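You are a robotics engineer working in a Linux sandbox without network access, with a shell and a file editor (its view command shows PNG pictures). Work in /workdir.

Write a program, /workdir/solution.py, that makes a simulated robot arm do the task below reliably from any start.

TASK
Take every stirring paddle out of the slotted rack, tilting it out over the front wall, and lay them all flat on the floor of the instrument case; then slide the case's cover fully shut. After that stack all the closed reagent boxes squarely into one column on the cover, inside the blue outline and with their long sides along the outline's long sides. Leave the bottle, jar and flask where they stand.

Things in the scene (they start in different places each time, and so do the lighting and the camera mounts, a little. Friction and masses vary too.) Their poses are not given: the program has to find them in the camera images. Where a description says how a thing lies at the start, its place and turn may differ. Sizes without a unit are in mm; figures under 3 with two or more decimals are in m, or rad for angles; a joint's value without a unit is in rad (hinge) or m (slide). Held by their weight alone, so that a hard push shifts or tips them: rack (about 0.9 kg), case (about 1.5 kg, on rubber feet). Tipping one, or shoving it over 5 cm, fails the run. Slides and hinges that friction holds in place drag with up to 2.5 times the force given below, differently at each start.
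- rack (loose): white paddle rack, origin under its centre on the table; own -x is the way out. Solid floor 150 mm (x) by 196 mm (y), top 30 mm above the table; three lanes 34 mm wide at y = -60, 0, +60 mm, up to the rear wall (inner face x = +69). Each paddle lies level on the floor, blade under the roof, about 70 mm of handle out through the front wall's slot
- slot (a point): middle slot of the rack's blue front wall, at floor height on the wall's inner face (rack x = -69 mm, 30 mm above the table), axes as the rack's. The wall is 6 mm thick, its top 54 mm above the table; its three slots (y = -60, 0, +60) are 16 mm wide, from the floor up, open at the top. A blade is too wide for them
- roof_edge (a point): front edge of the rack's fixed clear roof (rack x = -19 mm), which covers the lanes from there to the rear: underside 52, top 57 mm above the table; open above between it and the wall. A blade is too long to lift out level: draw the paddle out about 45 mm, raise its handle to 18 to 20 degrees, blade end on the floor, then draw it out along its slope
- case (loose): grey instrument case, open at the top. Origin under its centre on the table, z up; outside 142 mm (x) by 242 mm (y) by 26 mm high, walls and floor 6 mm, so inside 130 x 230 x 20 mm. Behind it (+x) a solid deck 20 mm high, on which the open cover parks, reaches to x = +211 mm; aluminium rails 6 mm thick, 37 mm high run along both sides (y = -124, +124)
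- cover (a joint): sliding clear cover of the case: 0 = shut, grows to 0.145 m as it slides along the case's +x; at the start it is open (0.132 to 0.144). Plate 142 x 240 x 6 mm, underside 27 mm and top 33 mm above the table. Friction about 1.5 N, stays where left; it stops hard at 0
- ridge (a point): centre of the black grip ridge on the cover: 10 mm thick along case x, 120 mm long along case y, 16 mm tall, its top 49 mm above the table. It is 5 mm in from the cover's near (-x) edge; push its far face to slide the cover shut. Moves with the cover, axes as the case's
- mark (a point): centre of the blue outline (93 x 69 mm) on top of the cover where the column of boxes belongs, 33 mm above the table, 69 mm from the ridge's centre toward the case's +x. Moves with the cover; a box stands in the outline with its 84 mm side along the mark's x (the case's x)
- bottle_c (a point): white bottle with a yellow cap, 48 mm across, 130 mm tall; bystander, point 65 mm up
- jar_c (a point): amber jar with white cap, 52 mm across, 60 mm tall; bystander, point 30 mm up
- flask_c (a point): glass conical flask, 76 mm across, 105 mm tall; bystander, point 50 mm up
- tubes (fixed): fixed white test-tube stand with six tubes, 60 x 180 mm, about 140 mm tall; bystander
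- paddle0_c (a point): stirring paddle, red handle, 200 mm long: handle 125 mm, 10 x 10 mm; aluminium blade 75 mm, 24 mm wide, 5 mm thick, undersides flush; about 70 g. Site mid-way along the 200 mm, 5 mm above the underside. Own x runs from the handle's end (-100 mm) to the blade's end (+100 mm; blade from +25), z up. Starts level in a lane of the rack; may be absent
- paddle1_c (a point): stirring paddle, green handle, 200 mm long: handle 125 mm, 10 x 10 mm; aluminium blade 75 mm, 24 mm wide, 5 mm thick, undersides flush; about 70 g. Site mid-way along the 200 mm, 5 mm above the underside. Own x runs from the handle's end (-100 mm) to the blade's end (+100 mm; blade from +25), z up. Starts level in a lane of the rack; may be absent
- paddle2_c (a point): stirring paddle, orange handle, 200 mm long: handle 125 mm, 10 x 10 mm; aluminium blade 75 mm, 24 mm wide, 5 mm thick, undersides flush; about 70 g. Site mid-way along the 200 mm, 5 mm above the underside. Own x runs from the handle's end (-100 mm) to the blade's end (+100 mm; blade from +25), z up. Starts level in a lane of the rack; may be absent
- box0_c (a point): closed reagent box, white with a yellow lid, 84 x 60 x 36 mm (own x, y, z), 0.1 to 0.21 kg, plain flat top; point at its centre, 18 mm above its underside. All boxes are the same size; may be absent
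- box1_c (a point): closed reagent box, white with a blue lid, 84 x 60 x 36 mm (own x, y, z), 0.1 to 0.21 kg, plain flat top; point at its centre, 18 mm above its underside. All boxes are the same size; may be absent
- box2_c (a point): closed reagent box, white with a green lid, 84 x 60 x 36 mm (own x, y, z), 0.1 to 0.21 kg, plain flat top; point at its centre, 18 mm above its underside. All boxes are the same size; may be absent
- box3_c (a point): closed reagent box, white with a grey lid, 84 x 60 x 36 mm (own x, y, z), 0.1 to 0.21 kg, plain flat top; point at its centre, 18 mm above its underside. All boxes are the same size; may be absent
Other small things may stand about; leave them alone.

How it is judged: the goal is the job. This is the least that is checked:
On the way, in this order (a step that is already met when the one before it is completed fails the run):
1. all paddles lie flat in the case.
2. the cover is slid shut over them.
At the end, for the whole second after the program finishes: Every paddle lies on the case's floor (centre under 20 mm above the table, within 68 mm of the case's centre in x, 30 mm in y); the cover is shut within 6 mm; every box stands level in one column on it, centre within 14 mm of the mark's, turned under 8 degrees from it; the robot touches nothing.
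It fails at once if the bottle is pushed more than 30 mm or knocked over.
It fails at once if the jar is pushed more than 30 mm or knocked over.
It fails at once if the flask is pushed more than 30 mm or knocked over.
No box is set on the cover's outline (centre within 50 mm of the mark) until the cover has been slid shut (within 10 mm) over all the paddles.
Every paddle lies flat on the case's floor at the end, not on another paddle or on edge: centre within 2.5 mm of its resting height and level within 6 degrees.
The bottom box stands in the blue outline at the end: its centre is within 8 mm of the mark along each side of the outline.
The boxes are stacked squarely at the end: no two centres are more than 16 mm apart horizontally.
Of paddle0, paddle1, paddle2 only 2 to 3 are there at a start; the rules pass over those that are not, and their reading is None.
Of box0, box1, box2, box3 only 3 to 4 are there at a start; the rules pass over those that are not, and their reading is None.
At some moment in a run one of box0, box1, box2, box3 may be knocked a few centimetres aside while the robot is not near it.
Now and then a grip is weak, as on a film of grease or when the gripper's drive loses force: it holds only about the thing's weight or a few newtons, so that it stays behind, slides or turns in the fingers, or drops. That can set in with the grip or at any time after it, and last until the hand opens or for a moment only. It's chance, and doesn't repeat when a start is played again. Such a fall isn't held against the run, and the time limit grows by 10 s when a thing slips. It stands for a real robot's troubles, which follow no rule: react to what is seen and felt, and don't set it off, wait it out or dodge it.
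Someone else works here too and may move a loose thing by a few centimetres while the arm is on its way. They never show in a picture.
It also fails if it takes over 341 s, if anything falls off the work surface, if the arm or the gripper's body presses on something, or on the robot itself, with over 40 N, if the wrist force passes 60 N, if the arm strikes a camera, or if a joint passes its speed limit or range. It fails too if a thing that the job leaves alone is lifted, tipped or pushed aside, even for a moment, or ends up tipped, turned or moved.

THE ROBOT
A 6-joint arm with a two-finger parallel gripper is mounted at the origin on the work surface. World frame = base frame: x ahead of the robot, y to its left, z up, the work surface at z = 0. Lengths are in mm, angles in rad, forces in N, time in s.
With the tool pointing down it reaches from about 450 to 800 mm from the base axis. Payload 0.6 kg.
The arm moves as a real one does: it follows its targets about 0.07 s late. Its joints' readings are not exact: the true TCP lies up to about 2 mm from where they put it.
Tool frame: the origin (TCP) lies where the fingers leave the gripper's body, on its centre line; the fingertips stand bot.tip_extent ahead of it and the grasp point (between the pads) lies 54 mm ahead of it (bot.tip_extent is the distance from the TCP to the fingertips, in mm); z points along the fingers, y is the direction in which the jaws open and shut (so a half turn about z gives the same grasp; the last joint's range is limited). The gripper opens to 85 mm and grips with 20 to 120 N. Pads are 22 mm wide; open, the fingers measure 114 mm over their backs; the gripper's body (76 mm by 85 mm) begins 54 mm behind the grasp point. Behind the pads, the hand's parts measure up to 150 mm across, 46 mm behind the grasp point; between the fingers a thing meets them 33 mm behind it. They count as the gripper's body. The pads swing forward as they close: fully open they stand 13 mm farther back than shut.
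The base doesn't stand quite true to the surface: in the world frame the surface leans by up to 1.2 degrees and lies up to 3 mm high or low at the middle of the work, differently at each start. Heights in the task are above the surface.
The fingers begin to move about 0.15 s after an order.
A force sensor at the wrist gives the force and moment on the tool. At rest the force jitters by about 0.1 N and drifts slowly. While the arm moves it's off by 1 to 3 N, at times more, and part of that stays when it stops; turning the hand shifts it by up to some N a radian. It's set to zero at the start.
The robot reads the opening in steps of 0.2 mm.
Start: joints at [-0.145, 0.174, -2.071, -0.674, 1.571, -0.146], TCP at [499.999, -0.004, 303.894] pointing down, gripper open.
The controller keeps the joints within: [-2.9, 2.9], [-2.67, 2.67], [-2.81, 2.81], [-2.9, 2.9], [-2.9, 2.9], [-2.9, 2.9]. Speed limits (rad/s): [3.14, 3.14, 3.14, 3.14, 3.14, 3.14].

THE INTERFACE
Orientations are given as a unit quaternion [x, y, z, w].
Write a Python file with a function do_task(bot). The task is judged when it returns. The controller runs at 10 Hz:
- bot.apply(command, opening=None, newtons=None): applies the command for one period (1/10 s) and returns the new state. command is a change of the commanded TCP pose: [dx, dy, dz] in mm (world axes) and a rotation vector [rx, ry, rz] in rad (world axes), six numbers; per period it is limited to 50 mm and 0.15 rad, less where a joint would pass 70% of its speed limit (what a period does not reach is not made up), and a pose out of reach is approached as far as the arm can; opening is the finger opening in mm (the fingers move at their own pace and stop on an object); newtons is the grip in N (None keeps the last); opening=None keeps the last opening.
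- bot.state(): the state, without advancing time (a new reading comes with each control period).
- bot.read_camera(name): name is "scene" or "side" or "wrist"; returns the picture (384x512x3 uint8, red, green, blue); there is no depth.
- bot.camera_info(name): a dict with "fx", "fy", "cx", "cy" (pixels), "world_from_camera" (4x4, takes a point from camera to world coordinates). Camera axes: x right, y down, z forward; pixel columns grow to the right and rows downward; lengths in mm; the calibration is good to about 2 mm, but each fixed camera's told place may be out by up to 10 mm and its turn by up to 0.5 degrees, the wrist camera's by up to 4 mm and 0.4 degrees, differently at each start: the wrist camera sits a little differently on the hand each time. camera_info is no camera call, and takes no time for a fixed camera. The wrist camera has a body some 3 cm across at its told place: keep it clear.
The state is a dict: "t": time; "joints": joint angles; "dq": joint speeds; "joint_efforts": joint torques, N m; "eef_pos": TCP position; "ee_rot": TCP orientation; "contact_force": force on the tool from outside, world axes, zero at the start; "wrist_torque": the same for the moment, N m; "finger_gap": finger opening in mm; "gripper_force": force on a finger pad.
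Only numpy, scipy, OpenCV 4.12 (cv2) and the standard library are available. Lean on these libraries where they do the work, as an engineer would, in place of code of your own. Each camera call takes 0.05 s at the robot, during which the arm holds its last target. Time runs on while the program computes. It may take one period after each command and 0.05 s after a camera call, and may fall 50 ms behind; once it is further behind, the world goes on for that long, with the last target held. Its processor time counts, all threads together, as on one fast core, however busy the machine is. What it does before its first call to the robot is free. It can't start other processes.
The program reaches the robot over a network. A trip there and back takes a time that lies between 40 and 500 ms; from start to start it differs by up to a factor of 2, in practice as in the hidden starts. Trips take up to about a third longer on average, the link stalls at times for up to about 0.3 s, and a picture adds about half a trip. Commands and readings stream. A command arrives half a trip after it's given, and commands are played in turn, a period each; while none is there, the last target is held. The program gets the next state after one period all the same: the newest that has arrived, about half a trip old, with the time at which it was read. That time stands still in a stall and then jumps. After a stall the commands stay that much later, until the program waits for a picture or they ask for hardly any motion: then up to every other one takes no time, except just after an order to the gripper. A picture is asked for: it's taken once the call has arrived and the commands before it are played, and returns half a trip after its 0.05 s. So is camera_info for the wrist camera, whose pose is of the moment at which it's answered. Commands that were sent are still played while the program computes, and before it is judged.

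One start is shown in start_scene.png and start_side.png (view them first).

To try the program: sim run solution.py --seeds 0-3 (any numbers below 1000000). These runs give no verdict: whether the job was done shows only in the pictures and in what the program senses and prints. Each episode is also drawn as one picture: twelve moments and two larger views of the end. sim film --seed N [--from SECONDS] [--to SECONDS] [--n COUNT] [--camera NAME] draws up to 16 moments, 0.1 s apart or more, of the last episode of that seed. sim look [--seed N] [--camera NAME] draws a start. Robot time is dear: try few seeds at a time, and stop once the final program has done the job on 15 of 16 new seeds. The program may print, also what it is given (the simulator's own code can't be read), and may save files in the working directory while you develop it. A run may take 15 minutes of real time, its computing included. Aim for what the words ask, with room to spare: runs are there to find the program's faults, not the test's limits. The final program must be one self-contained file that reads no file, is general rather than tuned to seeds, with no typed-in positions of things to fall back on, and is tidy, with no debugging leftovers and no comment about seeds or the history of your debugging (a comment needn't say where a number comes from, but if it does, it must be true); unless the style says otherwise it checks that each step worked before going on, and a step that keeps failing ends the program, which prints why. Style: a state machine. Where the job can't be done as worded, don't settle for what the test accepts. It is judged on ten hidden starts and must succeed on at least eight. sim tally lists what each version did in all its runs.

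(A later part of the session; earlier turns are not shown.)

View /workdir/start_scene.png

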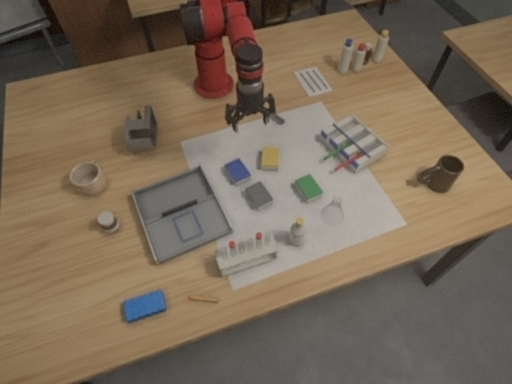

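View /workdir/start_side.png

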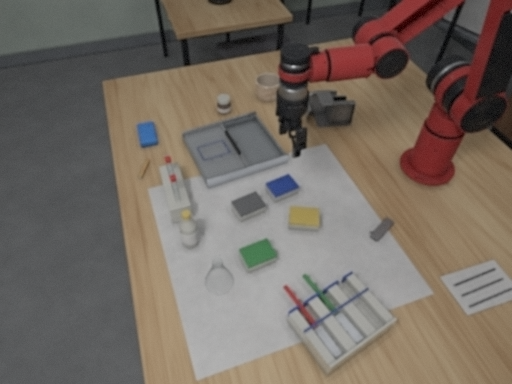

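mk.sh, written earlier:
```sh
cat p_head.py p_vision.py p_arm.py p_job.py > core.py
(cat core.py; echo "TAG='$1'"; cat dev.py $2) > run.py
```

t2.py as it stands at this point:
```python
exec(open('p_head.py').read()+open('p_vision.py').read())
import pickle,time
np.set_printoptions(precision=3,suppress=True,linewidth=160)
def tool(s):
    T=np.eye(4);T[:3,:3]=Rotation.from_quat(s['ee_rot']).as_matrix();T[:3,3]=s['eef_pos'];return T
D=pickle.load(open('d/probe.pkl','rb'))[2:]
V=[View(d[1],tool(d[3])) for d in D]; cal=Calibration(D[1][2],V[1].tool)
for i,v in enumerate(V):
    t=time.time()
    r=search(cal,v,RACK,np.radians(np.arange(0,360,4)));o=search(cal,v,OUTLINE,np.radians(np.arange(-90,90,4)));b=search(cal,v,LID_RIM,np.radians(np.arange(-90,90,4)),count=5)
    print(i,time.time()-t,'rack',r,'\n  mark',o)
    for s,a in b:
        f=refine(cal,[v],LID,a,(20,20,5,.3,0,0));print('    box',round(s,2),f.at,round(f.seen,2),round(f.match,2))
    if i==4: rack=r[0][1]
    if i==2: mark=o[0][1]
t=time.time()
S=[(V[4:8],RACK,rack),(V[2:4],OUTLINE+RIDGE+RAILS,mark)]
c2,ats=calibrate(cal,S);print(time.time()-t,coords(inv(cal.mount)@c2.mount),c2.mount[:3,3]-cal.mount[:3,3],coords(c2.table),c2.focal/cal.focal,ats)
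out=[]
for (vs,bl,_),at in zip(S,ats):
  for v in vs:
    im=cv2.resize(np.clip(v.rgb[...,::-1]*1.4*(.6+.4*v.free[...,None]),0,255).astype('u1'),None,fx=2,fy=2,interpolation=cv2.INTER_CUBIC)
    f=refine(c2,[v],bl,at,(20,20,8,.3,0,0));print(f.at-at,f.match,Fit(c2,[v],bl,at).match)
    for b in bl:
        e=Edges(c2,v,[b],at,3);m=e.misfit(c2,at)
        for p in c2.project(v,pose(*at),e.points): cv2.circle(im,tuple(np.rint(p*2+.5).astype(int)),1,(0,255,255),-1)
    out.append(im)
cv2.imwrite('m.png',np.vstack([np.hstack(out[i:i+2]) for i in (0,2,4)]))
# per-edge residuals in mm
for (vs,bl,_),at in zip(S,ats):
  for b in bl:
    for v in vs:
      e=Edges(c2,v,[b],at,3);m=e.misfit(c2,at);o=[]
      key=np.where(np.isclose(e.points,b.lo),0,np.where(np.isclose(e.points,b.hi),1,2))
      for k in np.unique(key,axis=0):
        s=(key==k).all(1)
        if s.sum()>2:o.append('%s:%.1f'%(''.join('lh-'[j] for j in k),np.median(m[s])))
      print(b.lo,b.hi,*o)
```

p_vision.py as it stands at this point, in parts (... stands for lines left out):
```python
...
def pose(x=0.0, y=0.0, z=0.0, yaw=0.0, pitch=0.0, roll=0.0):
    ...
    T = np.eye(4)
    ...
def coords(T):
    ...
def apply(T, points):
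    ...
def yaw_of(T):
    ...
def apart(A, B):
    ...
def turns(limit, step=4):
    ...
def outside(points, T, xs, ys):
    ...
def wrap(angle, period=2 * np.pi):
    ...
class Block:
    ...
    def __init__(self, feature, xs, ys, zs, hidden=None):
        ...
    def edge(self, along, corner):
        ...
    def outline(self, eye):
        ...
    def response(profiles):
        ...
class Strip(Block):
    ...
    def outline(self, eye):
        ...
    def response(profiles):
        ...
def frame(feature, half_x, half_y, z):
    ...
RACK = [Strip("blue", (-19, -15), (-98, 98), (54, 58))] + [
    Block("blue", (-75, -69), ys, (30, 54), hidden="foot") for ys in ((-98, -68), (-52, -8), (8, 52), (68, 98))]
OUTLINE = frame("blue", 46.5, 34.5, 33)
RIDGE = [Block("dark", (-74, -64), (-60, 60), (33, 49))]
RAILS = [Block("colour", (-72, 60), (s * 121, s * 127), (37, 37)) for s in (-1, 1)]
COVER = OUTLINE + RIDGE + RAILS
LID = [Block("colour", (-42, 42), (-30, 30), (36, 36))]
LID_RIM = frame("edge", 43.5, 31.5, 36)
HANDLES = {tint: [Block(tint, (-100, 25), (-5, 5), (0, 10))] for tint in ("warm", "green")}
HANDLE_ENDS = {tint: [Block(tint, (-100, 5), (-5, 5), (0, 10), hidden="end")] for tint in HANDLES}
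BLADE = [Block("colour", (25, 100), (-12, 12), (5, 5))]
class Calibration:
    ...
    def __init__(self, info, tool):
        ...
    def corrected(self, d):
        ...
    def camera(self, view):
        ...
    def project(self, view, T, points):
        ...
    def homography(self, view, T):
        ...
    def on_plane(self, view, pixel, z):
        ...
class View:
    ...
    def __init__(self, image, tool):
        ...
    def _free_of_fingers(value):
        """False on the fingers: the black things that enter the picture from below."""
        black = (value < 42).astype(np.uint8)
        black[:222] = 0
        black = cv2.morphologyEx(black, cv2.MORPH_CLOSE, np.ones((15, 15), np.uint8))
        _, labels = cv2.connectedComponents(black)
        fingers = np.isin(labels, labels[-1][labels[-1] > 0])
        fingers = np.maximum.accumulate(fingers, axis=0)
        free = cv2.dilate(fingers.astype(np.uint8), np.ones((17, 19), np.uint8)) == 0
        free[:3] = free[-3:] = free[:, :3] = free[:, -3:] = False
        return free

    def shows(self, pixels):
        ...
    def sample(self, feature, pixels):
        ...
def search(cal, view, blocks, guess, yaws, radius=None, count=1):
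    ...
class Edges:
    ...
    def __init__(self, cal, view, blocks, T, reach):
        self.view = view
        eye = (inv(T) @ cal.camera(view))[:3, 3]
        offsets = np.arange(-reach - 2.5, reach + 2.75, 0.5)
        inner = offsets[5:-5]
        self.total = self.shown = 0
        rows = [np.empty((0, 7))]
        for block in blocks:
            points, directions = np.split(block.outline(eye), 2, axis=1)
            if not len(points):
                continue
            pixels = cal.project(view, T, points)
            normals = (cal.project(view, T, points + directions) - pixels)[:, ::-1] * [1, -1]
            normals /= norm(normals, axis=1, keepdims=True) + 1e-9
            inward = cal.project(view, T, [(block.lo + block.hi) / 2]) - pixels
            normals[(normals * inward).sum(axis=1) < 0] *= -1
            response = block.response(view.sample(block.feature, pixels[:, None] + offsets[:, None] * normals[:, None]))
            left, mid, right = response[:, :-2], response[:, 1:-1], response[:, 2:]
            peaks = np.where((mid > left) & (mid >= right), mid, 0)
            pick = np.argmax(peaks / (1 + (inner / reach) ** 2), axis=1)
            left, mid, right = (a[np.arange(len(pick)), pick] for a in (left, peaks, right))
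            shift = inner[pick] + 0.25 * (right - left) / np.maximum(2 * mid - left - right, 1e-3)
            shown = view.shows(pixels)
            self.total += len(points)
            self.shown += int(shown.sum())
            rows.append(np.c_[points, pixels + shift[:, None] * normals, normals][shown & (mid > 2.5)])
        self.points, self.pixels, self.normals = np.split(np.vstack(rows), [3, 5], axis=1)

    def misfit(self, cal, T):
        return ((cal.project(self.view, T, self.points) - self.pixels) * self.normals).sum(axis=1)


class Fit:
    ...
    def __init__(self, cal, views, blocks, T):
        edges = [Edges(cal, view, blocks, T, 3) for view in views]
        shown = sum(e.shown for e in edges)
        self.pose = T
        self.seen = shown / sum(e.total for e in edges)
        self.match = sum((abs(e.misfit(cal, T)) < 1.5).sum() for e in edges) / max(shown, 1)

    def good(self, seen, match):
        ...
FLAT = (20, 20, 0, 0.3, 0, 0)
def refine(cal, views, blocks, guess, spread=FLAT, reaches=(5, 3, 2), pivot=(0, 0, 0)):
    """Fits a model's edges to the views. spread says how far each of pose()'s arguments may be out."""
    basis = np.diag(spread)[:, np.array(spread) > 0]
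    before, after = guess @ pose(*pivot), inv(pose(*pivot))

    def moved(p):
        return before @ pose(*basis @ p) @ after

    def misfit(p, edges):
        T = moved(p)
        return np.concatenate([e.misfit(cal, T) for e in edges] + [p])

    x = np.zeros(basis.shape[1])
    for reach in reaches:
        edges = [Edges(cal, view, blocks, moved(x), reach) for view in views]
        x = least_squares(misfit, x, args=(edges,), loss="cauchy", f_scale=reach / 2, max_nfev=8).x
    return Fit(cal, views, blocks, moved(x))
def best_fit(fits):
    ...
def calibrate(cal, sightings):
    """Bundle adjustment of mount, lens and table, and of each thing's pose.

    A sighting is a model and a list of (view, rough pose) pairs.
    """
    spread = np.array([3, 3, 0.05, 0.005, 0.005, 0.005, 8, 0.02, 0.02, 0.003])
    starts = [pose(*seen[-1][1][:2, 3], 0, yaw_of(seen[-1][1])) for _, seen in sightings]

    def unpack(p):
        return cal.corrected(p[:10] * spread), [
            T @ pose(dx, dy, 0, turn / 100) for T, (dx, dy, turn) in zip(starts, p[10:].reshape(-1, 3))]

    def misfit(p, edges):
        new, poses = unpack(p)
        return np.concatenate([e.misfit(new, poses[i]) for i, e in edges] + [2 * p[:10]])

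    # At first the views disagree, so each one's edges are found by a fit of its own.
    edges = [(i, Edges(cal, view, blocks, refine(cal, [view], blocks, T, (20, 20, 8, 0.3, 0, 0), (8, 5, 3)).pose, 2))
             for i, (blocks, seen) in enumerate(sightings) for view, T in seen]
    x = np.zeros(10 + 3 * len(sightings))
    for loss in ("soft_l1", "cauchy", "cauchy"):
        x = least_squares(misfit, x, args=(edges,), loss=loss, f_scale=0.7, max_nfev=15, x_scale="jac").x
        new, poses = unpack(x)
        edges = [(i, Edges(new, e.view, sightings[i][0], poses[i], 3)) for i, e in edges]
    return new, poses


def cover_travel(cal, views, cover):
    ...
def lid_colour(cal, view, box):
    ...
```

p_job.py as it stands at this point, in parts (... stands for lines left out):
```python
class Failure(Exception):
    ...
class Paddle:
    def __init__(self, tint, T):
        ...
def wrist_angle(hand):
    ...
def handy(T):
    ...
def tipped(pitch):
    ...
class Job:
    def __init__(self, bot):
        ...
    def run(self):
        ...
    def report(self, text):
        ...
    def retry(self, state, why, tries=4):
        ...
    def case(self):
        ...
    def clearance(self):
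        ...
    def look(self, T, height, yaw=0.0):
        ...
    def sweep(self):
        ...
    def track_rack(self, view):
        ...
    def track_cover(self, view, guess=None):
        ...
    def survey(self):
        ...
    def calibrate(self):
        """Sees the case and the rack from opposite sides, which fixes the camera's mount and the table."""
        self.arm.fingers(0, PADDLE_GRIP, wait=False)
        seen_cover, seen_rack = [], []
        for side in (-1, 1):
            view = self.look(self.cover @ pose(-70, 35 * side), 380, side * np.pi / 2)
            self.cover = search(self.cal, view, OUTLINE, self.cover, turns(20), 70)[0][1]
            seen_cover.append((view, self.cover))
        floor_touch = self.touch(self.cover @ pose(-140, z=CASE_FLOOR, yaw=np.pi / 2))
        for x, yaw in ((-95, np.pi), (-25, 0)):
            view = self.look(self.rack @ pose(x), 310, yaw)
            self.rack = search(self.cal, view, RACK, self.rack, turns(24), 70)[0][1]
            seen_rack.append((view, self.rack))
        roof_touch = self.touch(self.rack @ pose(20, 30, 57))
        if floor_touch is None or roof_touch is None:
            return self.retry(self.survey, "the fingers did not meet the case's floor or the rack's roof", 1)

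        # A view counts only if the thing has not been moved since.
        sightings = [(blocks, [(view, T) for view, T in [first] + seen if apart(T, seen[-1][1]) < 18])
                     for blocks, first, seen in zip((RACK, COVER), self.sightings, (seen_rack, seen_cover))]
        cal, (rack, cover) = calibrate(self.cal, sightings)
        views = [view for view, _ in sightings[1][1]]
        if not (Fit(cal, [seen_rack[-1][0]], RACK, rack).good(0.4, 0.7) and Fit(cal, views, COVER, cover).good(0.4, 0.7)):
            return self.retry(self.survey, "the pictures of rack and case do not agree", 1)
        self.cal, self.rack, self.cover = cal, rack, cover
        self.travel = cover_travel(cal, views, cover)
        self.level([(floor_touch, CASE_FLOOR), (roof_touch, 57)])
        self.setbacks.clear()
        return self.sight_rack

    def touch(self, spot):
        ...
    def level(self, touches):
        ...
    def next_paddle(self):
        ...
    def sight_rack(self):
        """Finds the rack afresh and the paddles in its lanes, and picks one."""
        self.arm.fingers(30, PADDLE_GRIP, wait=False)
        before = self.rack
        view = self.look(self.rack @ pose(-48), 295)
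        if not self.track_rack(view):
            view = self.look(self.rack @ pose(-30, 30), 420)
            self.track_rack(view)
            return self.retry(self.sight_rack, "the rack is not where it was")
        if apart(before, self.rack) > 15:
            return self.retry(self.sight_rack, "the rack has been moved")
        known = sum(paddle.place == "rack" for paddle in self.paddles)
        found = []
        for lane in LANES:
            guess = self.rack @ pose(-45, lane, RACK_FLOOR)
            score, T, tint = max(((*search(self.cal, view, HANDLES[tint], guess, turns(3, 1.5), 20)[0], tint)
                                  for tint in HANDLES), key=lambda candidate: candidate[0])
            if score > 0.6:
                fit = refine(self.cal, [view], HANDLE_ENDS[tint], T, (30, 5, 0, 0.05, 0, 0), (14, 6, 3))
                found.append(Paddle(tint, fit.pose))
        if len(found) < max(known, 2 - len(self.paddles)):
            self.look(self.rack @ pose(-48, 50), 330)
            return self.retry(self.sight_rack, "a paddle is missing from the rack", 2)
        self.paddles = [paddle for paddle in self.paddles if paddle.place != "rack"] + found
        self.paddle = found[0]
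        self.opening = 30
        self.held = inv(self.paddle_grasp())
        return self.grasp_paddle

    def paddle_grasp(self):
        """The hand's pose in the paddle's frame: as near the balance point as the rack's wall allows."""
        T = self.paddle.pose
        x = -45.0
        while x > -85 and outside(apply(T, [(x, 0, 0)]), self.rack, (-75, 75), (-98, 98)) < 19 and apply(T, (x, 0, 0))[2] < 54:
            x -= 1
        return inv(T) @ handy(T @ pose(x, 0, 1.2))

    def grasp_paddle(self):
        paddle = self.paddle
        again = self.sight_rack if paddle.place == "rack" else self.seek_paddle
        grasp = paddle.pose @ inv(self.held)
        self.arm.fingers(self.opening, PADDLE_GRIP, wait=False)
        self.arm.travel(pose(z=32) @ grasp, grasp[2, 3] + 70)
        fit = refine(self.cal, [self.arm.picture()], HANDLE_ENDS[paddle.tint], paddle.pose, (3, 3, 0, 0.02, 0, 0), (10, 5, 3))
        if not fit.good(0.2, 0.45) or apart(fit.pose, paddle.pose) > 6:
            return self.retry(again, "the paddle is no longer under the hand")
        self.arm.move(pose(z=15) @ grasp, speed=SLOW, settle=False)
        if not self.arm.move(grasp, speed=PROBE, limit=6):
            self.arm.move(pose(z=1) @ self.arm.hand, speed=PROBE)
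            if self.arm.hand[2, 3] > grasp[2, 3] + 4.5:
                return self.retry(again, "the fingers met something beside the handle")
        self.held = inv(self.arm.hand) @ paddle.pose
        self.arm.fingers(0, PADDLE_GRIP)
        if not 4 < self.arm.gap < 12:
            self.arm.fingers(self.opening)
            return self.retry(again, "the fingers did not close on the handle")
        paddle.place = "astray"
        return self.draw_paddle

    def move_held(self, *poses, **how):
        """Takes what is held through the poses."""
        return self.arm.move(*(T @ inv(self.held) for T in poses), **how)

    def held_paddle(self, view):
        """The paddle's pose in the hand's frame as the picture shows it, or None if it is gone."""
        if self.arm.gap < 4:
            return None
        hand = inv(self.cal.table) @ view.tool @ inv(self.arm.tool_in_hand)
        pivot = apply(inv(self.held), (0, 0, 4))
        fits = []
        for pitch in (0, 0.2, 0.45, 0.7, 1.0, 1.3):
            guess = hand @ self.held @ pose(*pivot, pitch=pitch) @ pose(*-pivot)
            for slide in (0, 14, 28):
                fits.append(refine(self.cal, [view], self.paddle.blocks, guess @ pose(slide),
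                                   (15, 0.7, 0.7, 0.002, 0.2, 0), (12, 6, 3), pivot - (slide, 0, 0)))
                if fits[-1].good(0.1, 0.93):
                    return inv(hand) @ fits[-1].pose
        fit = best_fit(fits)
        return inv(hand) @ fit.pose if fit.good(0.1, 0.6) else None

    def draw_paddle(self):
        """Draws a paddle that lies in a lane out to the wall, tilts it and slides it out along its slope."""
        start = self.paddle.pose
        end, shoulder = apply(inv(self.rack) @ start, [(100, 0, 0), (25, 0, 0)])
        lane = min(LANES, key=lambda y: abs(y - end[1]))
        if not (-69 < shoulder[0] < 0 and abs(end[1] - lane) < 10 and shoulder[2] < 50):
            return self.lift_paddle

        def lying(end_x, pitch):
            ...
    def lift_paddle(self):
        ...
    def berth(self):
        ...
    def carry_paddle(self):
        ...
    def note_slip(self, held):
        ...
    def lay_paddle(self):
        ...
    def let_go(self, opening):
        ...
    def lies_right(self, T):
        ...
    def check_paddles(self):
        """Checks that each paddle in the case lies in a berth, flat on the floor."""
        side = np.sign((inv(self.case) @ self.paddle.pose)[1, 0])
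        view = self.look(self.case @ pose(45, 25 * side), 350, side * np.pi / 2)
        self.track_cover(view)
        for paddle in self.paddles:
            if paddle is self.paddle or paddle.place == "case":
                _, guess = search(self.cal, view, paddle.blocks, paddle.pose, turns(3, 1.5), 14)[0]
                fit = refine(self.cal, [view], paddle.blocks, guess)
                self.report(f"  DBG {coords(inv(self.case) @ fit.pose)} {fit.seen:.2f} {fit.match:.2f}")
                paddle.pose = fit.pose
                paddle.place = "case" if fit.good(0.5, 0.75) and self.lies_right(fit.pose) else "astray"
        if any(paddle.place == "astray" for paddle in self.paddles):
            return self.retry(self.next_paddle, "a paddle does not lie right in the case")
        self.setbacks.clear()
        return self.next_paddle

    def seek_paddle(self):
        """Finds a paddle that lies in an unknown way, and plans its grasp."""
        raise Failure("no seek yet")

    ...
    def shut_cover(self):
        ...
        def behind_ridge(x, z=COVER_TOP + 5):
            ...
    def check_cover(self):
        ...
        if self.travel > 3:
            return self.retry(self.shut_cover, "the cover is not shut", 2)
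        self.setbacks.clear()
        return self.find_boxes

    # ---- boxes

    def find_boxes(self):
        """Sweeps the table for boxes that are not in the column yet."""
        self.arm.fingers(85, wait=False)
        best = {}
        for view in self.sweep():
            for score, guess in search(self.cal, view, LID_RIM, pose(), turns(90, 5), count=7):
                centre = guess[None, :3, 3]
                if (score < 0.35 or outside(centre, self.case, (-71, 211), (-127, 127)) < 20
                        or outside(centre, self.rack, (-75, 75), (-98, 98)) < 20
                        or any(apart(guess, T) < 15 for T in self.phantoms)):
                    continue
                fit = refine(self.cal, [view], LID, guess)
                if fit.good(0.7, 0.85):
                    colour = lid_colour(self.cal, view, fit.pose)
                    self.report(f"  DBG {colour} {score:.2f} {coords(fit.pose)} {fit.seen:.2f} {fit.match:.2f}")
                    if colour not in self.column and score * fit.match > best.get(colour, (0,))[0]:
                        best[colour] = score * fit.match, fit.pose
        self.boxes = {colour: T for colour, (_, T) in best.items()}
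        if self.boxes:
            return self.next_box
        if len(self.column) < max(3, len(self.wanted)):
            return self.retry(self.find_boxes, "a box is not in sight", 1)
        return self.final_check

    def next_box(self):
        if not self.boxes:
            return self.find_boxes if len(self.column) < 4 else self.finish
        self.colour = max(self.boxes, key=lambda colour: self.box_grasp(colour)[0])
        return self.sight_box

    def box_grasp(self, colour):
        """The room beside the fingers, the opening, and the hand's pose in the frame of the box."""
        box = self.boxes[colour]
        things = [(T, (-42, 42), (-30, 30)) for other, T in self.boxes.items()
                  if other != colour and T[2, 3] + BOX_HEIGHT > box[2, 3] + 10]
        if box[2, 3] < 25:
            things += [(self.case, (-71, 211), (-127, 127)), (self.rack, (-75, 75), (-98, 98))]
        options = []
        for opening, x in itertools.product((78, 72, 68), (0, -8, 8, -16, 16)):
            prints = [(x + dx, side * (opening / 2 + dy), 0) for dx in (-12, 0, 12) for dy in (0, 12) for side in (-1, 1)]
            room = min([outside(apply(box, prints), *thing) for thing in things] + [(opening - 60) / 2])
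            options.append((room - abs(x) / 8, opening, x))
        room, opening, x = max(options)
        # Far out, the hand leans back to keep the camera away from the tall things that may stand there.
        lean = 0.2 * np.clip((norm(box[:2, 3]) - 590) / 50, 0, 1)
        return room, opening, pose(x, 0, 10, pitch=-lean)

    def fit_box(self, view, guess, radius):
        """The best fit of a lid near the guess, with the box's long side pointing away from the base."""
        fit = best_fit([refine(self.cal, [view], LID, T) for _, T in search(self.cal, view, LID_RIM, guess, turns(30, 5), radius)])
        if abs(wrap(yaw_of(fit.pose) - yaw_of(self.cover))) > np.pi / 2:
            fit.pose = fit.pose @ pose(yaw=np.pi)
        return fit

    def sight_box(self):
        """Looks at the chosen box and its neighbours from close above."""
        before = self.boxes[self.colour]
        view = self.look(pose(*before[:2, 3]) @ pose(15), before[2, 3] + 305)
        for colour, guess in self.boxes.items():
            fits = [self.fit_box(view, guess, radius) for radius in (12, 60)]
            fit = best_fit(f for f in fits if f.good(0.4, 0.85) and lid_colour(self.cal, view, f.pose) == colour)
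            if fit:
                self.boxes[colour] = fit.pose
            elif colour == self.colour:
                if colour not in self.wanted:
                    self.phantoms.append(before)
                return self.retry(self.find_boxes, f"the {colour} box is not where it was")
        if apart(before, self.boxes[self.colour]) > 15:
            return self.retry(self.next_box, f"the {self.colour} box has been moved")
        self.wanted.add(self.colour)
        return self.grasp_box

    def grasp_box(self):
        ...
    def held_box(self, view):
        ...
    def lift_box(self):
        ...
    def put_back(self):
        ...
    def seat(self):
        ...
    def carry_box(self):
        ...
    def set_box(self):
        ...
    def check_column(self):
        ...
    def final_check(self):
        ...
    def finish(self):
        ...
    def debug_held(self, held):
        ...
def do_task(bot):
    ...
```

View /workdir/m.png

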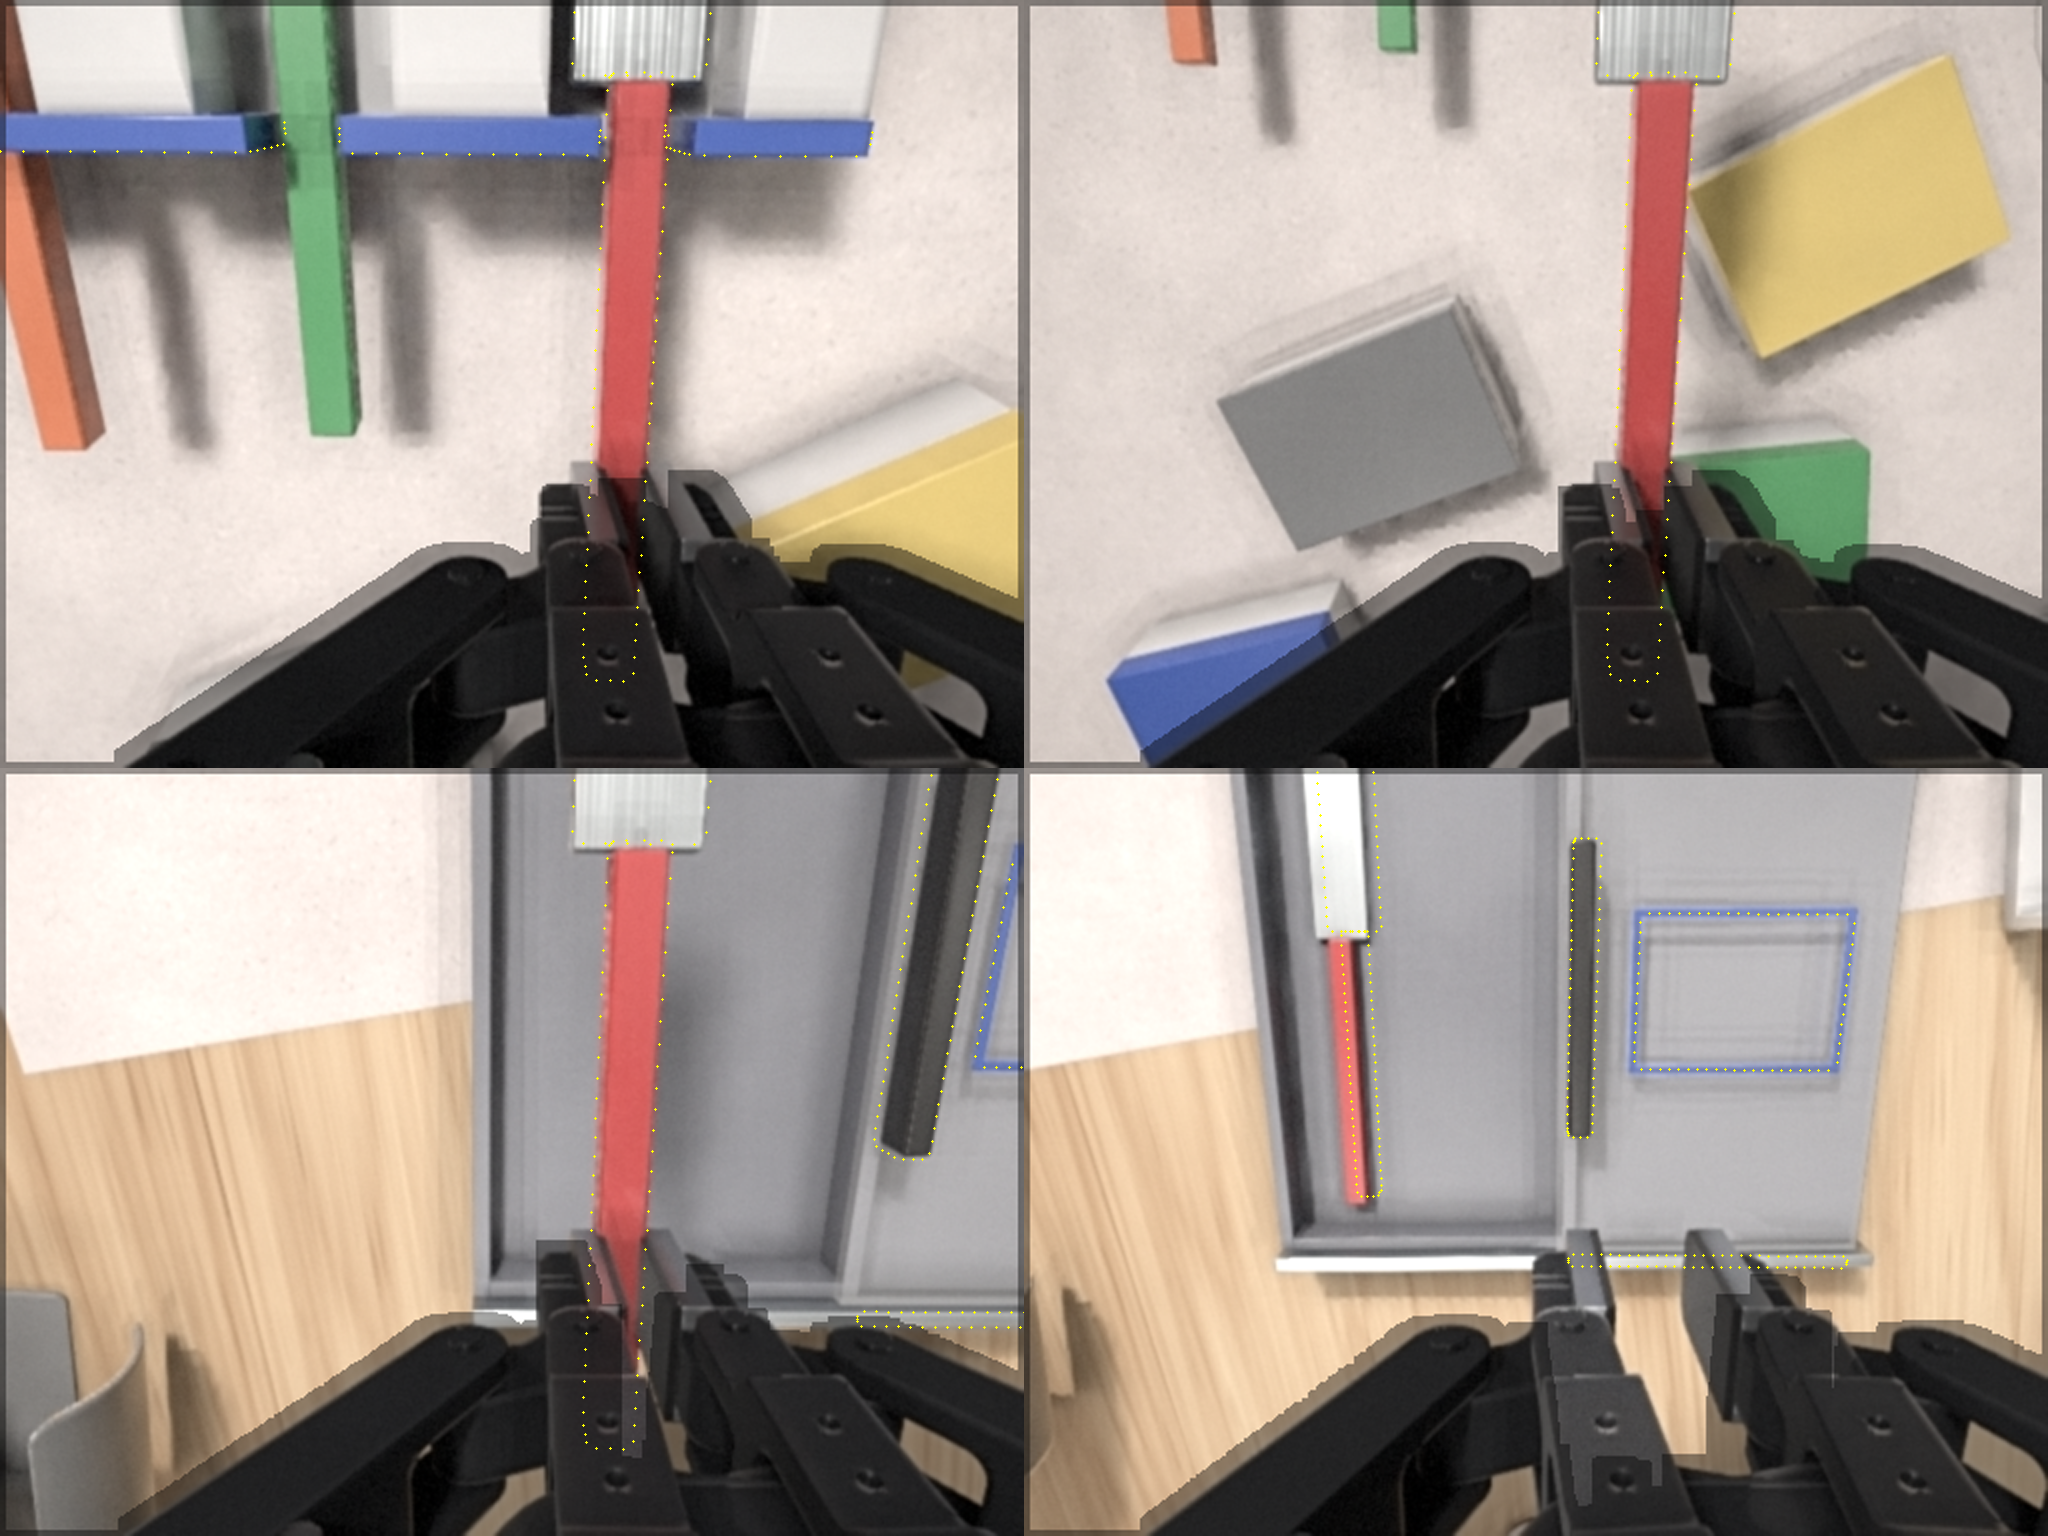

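```bash
cd /workdir; python3 - <<'E'
s=open('p_vision.py').read()
s=s.replace("value < 42","value < 50").replace("np.ones((15, 15), np.uint8)","np.ones((15, 21), np.uint8)")
s=s.replace("rows = [np.empty((0, 7))]","rows = [np.empty((0, 8))]").replace("normals, normals][shown","normals, normals, mid][shown")
s=s.replace("self.points, self.pixels, self.normals = np.split(np.vstack(rows), [3, 5], axis=1)","""self.points, self.pixels, self.normals, self.strengths = np.split(np.vstack(rows), [3, 5, 7], axis=1)
        # A handle's sides mirror their surroundings, so its seeming width is not to be trusted.
        self.slack = 2.0 if blocks[0].feature in HANDLES else 0.0""")
s=s.replace('''        return ((cal.project(self.view, T, self.points) - self.pixels) * self.normals).sum(axis=1)
''','''        """The distance of each edge from the model's, in pixels."""
        distances = ((cal.project(self.view, T, self.points) - self.pixels) * self.normals).sum(axis=1)
        return distances - np.clip(distances.sum() / max(len(distances), 1), -self.slack, self.slack)


def robust(misfit, scale):
    """Residuals whose squares give Cauchy's loss."""
    return np.sign(misfit) * scale * np.sqrt(np.log1p((misfit / scale) ** 2))
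''')
s=s.replace('''        self.match = sum((abs(e.misfit(cal, T)) < 1.5).sum() for e in edges) / max(shown, 1)
''','''        matched = np.vstack([e.strengths[abs(e.misfit(cal, T)) < 1.5] for e in edges])
        self.match = len(matched) / max(shown, 1)
        self.contrast = np.minimum(matched, 20).sum() / max(shown, 1)
''')
s=s.replace('''    def misfit(p, edges):
        T = moved(p)
        return np.concatenate([e.misfit(cal, T) for e in edges] + [p])
''','''    def misfit(p, edges, scale):
        T = moved(p)
        return np.concatenate([robust(e.misfit(cal, T), scale) for e in edges] + [2 * p])
''').replace('''args=(edges,), loss="cauchy", f_scale=reach / 2, max_nfev=8)''','''args=(edges, reach / 2), max_nfev=8)''')
s=s.replace('''    def misfit(p, edges):
        new, poses = unpack(p)
        return np.concatenate([e.misfit(new, poses[i]) for i, e in edges] + [2 * p[:10]])
''','''    def misfit(p, edges, scale):
        new, poses = unpack(p)
        return np.concatenate([robust(e.misfit(new, poses[i]), scale) for i, e in edges] + [2 * p[:10]])
''').replace('''for loss in ("soft_l1", "cauchy", "cauchy"):''','for scale in (5.0, 1.0, 0.7):').replace('args=(edges,), loss=loss, f_scale=0.7, max_nfev=15','args=(edges, scale), max_nfev=15')
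open('p_vision.py','w').write(s)

s=open('p_job.py').read()
a=s.index('    def paddle_grasp(');b=s.index('    def grasp_paddle(')
s=s[:a]+'''    def obstacles(self):
        """The things that fingers could land on, as (pose, x range, y range, top)."""
        things = [(self.rack, (-75, 75), (-98, 98), 57), (self.cover, (-74, 68), (-120, 120), COVER_TOP),
                  (self.cover, (-74, -64), (-60, 60), 49), (self.case, (-71, -65), (-121, 121), 26),
                  (self.case, (65, 71), (-121, 121), 26), (self.case, (71, 211), (-121, 121), 20)]
        things += [(self.case, (-71, 211), ys, 37) for ys in ((-127, -115), (115, 127))]
        things += [(T, (-42, 42), (-30, 30), T[2, 3] + BOX_HEIGHT) for colour, T in self.boxes.items() if colour != self.colour]
        things += [(other.pose, xs, ys, other.pose[2, 3] + top) for other in self.paddles if other is not self.paddle
                   for xs, ys, top in (((-100, 25), (-5, 5), 10), ((25, 100), (-12, 12), 5))]
        if self.column:
            things.append((self.cover, (-44, 44), (-32, 32), self.seat()[2, 3]))
        return things

    def room(self, hand, opening, things):
        """The least horizontal distance from the fingers, and the wider parts above them, to the things."""
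        least = 50.0
        for half_x, ys, z in ((12, (opening / 2, opening / 2 + 10), 3), (18, (opening / 2, opening / 2 + 15), 36),
                              (38, (0, 40), 66), (20, (40, 75), 58)):
            points = apply(hand, [(x, side * y, z) for x in (-half_x, 0, half_x) for y in ys for side in (-1, 1)])
            least = min([least] + [outside(points, *place) for *place, top in things if top > points[:, 2].min() - 3])
        return least

    def plan_paddle_grasp(self):
        """Chooses a place on the handle, near the balance point, where the fingers have room."""
        T, things = self.paddle.pose, self.obstacles()
        pitch = coords(T)[4]
        options = []
        for opening, x in itertools.product((30, 21), range(-88, -20, 3)):
            hand = handy(T @ pose(x, 0, 5, pitch=np.clip(pitch, -0.45, 0.45) - pitch)) @ pose(z=-3.8)
            options.append((min(self.room(hand, opening, things), 7) + opening / 5 - abs(x + 45) / 20, opening, hand))
        _, self.opening, hand = max(options, key=lambda option: option[0])
        self.held = inv(hand) @ T

'''+s[b:]
s=s.replace('''        self.opening = 30
        self.held = inv(self.paddle_grasp())
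        return self.grasp_paddle''','''        return self.grasp_paddle''')
s=s.replace('''        grasp = paddle.pose @ inv(self.held)
''','''        self.plan_paddle_grasp()
        grasp = paddle.pose @ inv(self.held)
''')
s=s.replace('''        raise Failure("no seek yet")
''','''        paddle = self.paddle
        self.arm.fingers(85, wait=False)
        for view in itertools.chain([self.look(paddle.pose, 420, np.pi / 2)], self.sweep()):
            middle = self.spot_handle(view, pose(z=12), turns(90), None)
            if middle is not None:
                break
        else:
            return self.retry(self.seek_paddle, "a paddle is not in sight", 1)

        # Two views from either side of the handle give its height and slope.
        across = handy(middle @ pose(yaw=np.pi / 2))
        views = [self.look(across @ pose(x), 320) for x in (90, -15)]
        fits = []
        for view in views:
            guess = self.spot_handle(view, middle @ pose(37.5), turns(16), 50)
            if guess is None:
                continue
            eye = self.cal.camera(view)[:3, 3]
            for z, pitch in itertools.product((0, 16, 32, 50), (0, -0.3, 0.3)):
                T = guess.copy()
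                T[:3, 3] = eye + (guess[:3, 3] - eye) * (eye[2] - z) / (eye[2] - guess[2, 3])
                fits.append(refine(self.cal, views, paddle.blocks, T @ pose(pitch=pitch) @ pose(37.5),
                                   (30, 20, 30, 0.3, 0.5, 0), (12, 6, 3), (-37.5, 0, 5)))
            break
        fit = best_fit(fits)
        if not fit or not fit.good(0.4, 0.55):
            paddle.pose = middle
            return self.retry(self.seek_paddle, "the paddle's handle cannot be made out")
        T = pose(*coords(fit.pose)[:5])
        ways = (T, T @ pose(-75, yaw=np.pi))
        evidence = [Fit(self.cal, views, BLADE, way).contrast for way in ways]
        self.report(f"  DBG seek {coords(T)} {fit.seen:.2f} {fit.match:.2f} {evidence}")
        paddle.pose = ways[np.argmax(evidence)]
        self.boxes = self.spot_boxes(views, (0,))
        return self.grasp_paddle

    def spot_handle(self, view, guess, yaws, radius):
        """The pose of the middle of a handle that belongs to none of the other paddles, or None."""
        others = [other.pose @ pose(-37.5, 0, 5) for other in self.paddles
                  if other is not self.paddle and other.tint == self.paddle.tint and other.place != "astray"]
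        for score, T in search(self.cal, view, self.paddle.blocks, guess, yaws, radius, count=6):
            middle = T @ pose(-37.5)
            pixel = self.cal.project(view, middle, [(0, 0, 10)])[0]
            known = any(abs(x) < 60 and abs(y) < 9 and abs(wrap(yaw_of(middle) - yaw_of(other), np.pi)) < 0.15
                        for other in others
                        for x, y, _ in [apply(inv(other), [*self.cal.on_plane(view, pixel, other[2, 3]), other[2, 3]])])
            if score > 0.55 and not known and norm(middle[:2, 3]) < 800:
                return middle
        return None
''')
a=s.index('    def find_boxes(');b=s.index('    def next_box(')
s=s[:a]+'''    def spot_boxes(self, views, heights):
        """The boxes that stand level at one of the heights and are not in the column, by lid colour."""
        best = {}
        for view, z in itertools.product(views, heights):
            for score, guess in search(self.cal, view, LID_RIM, pose(z=z), turns(90, 5), count=7):
                centre = guess[None, :3, 3]
                on_furniture = min(outside(centre, self.case, (-71, 211), (-127, 127)),
                                   outside(centre, self.rack, (-75, 75), (-98, 98))) < 20
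                if score < 0.35 or z == 0 and on_furniture or any(apart(guess, T) < 15 for T in self.phantoms):
                    continue
                fit = refine(self.cal, [view], LID, guess)
                if fit.good(0.6, 0.85):
                    colour = lid_colour(self.cal, view, fit.pose)
                    self.report(f"  DBG {colour} {score:.2f} {coords(fit.pose)} {fit.seen:.2f} {fit.match:.2f} {fit.contrast:.1f}")
                    if colour not in self.column and score * fit.match > best.get(colour, (0,))[0]:
                        best[colour] = score * fit.match, fit.pose
        return {colour: T for colour, (_, T) in best.items()}

    def find_boxes(self):
        """Sweeps the table for boxes that are not in the column yet."""
        self.arm.fingers(85, wait=False)
        self.boxes = self.spot_boxes(list(self.sweep()), (0,))
        if self.boxes:
            return self.next_box
        if len(self.column) < max(3, len(self.wanted)):
            return self.retry(self.find_boxes, "a box is not in sight", 1)
        return self.final_check

'''+s[b:]
a=s.index('    def box_grasp(');b=s.index('    def fit_box(')
s=s[:a]+'''    def box_grasp(self, colour):
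        """The room beside the fingers, the opening, and the hand's pose in the frame of the box."""
        self.colour = colour
        box, things = self.boxes[colour], self.obstacles()
        # Far out, the hand leans back to keep the camera away from the tall things that may stand there.
        lean = 0.2 * np.clip((norm(box[:2, 3]) - 590) / 50, 0, 1)
        options = []
        for opening, x in itertools.product((78, 72, 67), (0, -8, 8, -16, 16)):
            room = min(self.room(box @ pose(x, 0, 10, pitch=-lean), opening, things), (opening - 60) / 2)
            options.append((room - abs(x) / 8, opening, x))
        room, opening, x = max(options)
        return room, opening, pose(x, 0, 10, pitch=-lean)

'''+s[b:]
s=s.replace('''        self.setbacks.clear()
        return self.find_boxes''','''        self.setbacks.clear()
        self.paddle = None
        return self.find_boxes''')
s=s.replace('''            if fit:
                self.boxes[colour] = fit.pose''','''            if fit:
                self.boxes[colour] = fit.pose''')
open('p_job.py','w').write(s)
E
sh mk.sh a; sim run run.py --seeds 5
```

```text
seed 5: ran (244.57 s, 4.52 s of it while the program computed)
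  peaks (forces smoothed over 0.04 s; joint_speed as a share of its limit): {'wrist_N': 33.59, 'joint_speed': 0.45}; upsets: ['box3 knocked at 73.5 s']
  printed:
    tag a_18037
       0.0 s  survey
       5.8 s  calibrate
      31.8 s    felt minus seen: 4.7 mm at the case, 3.0 mm at the rack; cover open 132 mm
      31.8 s  sight_rack
      33.9 s  grasp_paddle
      38.9 s  draw_paddle
      41.1 s    DBG held [ 0.89 -0.35  0.04  0.   -0.01 -0.  ] f=81 gap=7.1
      45.1 s  carry_paddle
      46.7 s    DBG held [ 1.09 -0.49 -0.09 -0.    0.02 -0.  ] f=81 gap=7.1
      49.5 s    DBG held [ 0.99 -0.35 -0.13  0.    0.    0.  ] f=81 gap=7.1
      49.5 s  lay_paddle
      53.2 s    DBG laid at 2.2
      54.0 s  check_paddles
      56.2 s    DBG [-34.96   1.53   6.     1.56   0.     0.  ] 1.00 1.00
      56.2 s  next_paddle
      56.2 s  sight_rack
      59.0 s  grasp_paddle
      63.7 s  draw_paddle
      66.5 s    DBG held [-0.27 -0.4   0.08  0.   -0.02 -0.  ] f=81 gap=7.1
      70.6 s  carry_paddle
      72.2 s    DBG held [-0.   -0.48  0.01 -0.    0.01 -0.  ] f=80 gap=7.1
      75.2 s    DBG held [-0.26 -0.22  0.04  0.   -0.01  0.  ] f=80 gap=7.1
      75.2 s  lay_paddle
      78.7 s    DBG laid at 1.7
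      79.7 s  check_paddles
      81.4 s    DBG [-36.79   1.15   6.     1.56   0.     0.  ] 1.00 1.00
      81.4 s    DBG [31.71 -1.44  6.    1.57  0.    0.  ] 1.00 1.00
      81.4 s  next_paddle
      81.4 s  sight_rack
      84.2 s  grasp_paddle
      89.2 s  draw_paddle
      92.5 s    DBG held [ 0.55 -0.34  0.07  0.   -0.03 -0.  ] f=80 gap=7.2
      96.5 s  carry_paddle
      98.3 s    DBG held [ 0.75 -0.4   0.02 -0.   -0.02 -0.  ] f=80 gap=7.2
     101.1 s    DBG held [ 0.36 -0.09  0.02  0.   -0.02  0.  ] f=80 gap=7.2
     101.1 s  lay_paddle
     104.6 s    DBG laid at 1.5
     105.6 s  check_paddles
     107.4 s    DBG [-36.87   1.76   6.     1.56   0.     0.  ] 1.00 0.99
     107.4 s    DBG [31.41 -1.13  6.    1.56  0.    0.  ] 1.00 1.00
     107.4 s    DBG [-0.46 -0.16  6.    1.56  0.    0.  ] 1.00 1.00
     107.4 s  next_paddle
     107.4 s  shut_cover
     119.6 s    DBG stop False -5.0
     120.6 s  check_cover
     123.4 s    cover open -1.0 mm
     123.4 s  find_boxes
     129.9 s    DBG grey 0.60 [541.99  71.74   0.     0.2    0.     0.  ] 1.00 1.00 18.2
     129.9 s    DBG green 0.60 [645.05  48.29   0.    -0.09   0.     0.  ] 0.96 0.97 18.3
     129.9 s    DBG blue 0.56 [448.64   9.09   0.     0.07   0.     0.  ] 0.92 1.00 18.2
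     129.9 s    DBG blue 0.70 [450.5    8.12   0.     0.08   0.     0.  ] 1.00 1.00 16.6
     129.9 s    DBG grey 0.58 [541.37  71.4    0.     0.18   0.     0.  ] 1.00 0.86 15.4
     129.9 s    DBG green 0.57 [645.06  48.29   0.    -0.09   0.     0.  ] 1.00 1.00 16.4
     129.9 s    DBG yellow 0.57 [686.68 153.82   0.     0.29   0.     0.  ] 1.00 1.00 11.8
     129.9 s    DBG yellow 0.52 [685.8  153.61   0.     0.32   0.     0.  ] 1.00 0.99 11.5
     129.9 s  next_box
     129.9 s  sight_box
     132.7 s  grasp_box
     132.7 s    DBG grey room 9.0 open 78 [ 0.  0. 10.  0.  0.  0.] at [541.5   71.22   0.     0.2    0.     0.  ]
     134.6 s    DBG hover [ 0.12 -0.22  0.   -0.    0.    0.  ] 0.97 1.00
     138.3 s  lift_box
     139.5 s    DBG held box [-1.94 -0.2  -0.21  0.    0.04  0.  ] 0.38 1.00 f=81
     139.5 s  carry_box
     142.1 s    DBG held box [-1.05  0.12  0.22 -0.    0.02 -0.  ] 0.39 0.96 f=81
     142.1 s    DBG outline [ 1.38 -0.12  0.    0.    0.    0.  ] 1.00 0.78
     142.1 s  set_box
     145.8 s    DBG set True 0.8
     146.9 s  check_column
     148.7 s    DBG column [1.69 0.86 0.   0.   0.   0.  ] 1.00 0.97
     148.7 s  next_box
     148.7 s  sight_box
     150.7 s  grasp_box
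     150.7 s    DBG green room 9.0 open 78 [ 0.   0.  10.   0.  -0.2  0. ] at [645.49  48.32   0.    -0.08   0.     0.  ]
     152.4 s    DBG hover [-0.23 -0.1   0.   -0.    0.    0.  ] 0.92 0.91
     156.1 s  lift_box
     157.3 s    DBG held box [-0.19  0.17 -1.33 -0.    0.   -0.  ] 0.42 1.00 f=81
     157.3 s  carry_box
     160.2 s    DBG held box [-1.18  0.02 -1.54  0.    0.01  0.  ] 0.43 0.97 f=81
     160.2 s    DBG top [22.26 -0.19  0.   -0.    0.    0.  ] 1.00 0.62
     160.2 s    the column has been moved
     160.2 s  put_back
     166.2 s  check_column
     168.8 s    DBG column [ 1.48  0.79  0.   -0.    0.    0.  ] 1.00 1.00
     168.8 s  next_box
     168.8 s  sight_box
     170.9 s  grasp_box
     170.9 s    DBG green room 9.0 open 78 [ 0.   0.  10.   0.  -0.2  0. ] at [645.75  48.5    0.    -0.08   0.     0.  ]
     172.5 s    DBG hover [-0.03  0.05  0.   -0.    0.    0.  ] 0.92 0.92
     176.2 s  lift_box
     177.5 s    DBG held box [-0.69  0.01 -1.41 -0.    0.01  0.  ] 0.42 1.00 f=81
     177.5 s  carry_box
     180.3 s    DBG held box [-1.39 -0.03 -1.19  0.    0.02  0.  ] 0.43 0.97 f=81
     180.3 s    DBG top [22.75 -0.18  0.   -0.    0.    0.  ] 1.00 0.67
     180.3 s    the column has been moved
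     180.3 s  put_back
     186.7 s  check_column
     189.4 s    DBG column [ 1.44  0.86  0.   -0.    0.    0.  ] 1.00 1.00
     189.4 s  next_box
     189.4 s  sight_box
     191.4 s  grasp_box
     191.4 s    DBG green room 9.0 open 78 [ 0.   0.  10.   0.  -0.2  0. ] at [646.02  48.75   0.    -0.08   0.     0.  ]
     193.5 s    DBG hover [-0.25  0.07  0.   -0.    0.    0.  ] 0.92 0.92
     197.4 s  lift_box
     198.7 s    DBG held box [-0.27  0.19 -1.33 -0.   -0.   -0.  ] 0.42 1.00 f=81
     198.7 s  carry_box
     201.7 s    DBG held box [-1.09  0.07 -1.15  0.    0.02  0.  ] 0.43 1.00 f=81
     201.7 s    DBG top [22.64 -0.27  0.   -0.    0.    0.  ] 1.00 0.71
     201.7 s    the column has been moved
     201.7 s  put_back
     207.9 s  check_column
     210.6 s    DBG column [ 1.53  0.82  0.   -0.    0.    0.  ] 1.00 1.00
     210.6 s  next_box
     210.6 s  sight_box
     212.6 s  grasp_box
     212.6 s    DBG green room 9.0 open 78 [ 0.   0.  10.   0.  -0.2  0. ] at [646.48  49.02   0.    -0.08   0.     0.  ]
     214.3 s    DBG hover [-0.21  0.05  0.   -0.    0.    0.  ] 0.92 0.94
     218.1 s  lift_box
     219.3 s    DBG held box [-0.54  0.05 -1.36 -0.    0.01 -0.  ] 0.42 1.00 f=81
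     219.3 s  carry_box
     222.3 s    DBG held box [-1.41 -0.01 -1.14  0.    0.02  0.  ] 0.43 1.00 f=81
     222.3 s    DBG top [22.38 -0.25  0.   -0.    0.    0.  ] 1.00 0.69
     222.3 s    the column has been moved
     222.3 s  put_back
     228.5 s  check_column
     231.2 s    DBG column [ 1.43  0.83  0.   -0.    0.    0.  ] 1.00 1.00
     231.2 s  next_box
     231.2 s  sight_box
     233.2 s  grasp_box
     233.2 s    DBG green room 9.0 open 78 [ 0.   0.  10.   0.  -0.2  0. ] at [646.7   49.31   0.    -0.08   0.     0.  ]
     235.1 s    DBG hover [ 0.04  0.01  0.   -0.    0.    0.  ] 0.93 0.93
     238.8 s  lift_box
     239.9 s    DBG held box [-0.15  0.14 -1.3  -0.   -0.    0.  ] 0.43 0.94 f=81
     239.9 s  carry_box
     242.7 s    DBG held box [-0.79  0.05 -1.61  0.    0.01  0.  ] 0.43 0.97 f=81
     242.7 s    DBG top [22.82 -0.17  0.   -0.    0.    0.  ] 1.00 0.68
     242.7 s    the column has been moved
     242.7 s  giving up: the column has been moved
seed 5 drawn, picture: /workdir/pics/film_6_5.png
1 run
```

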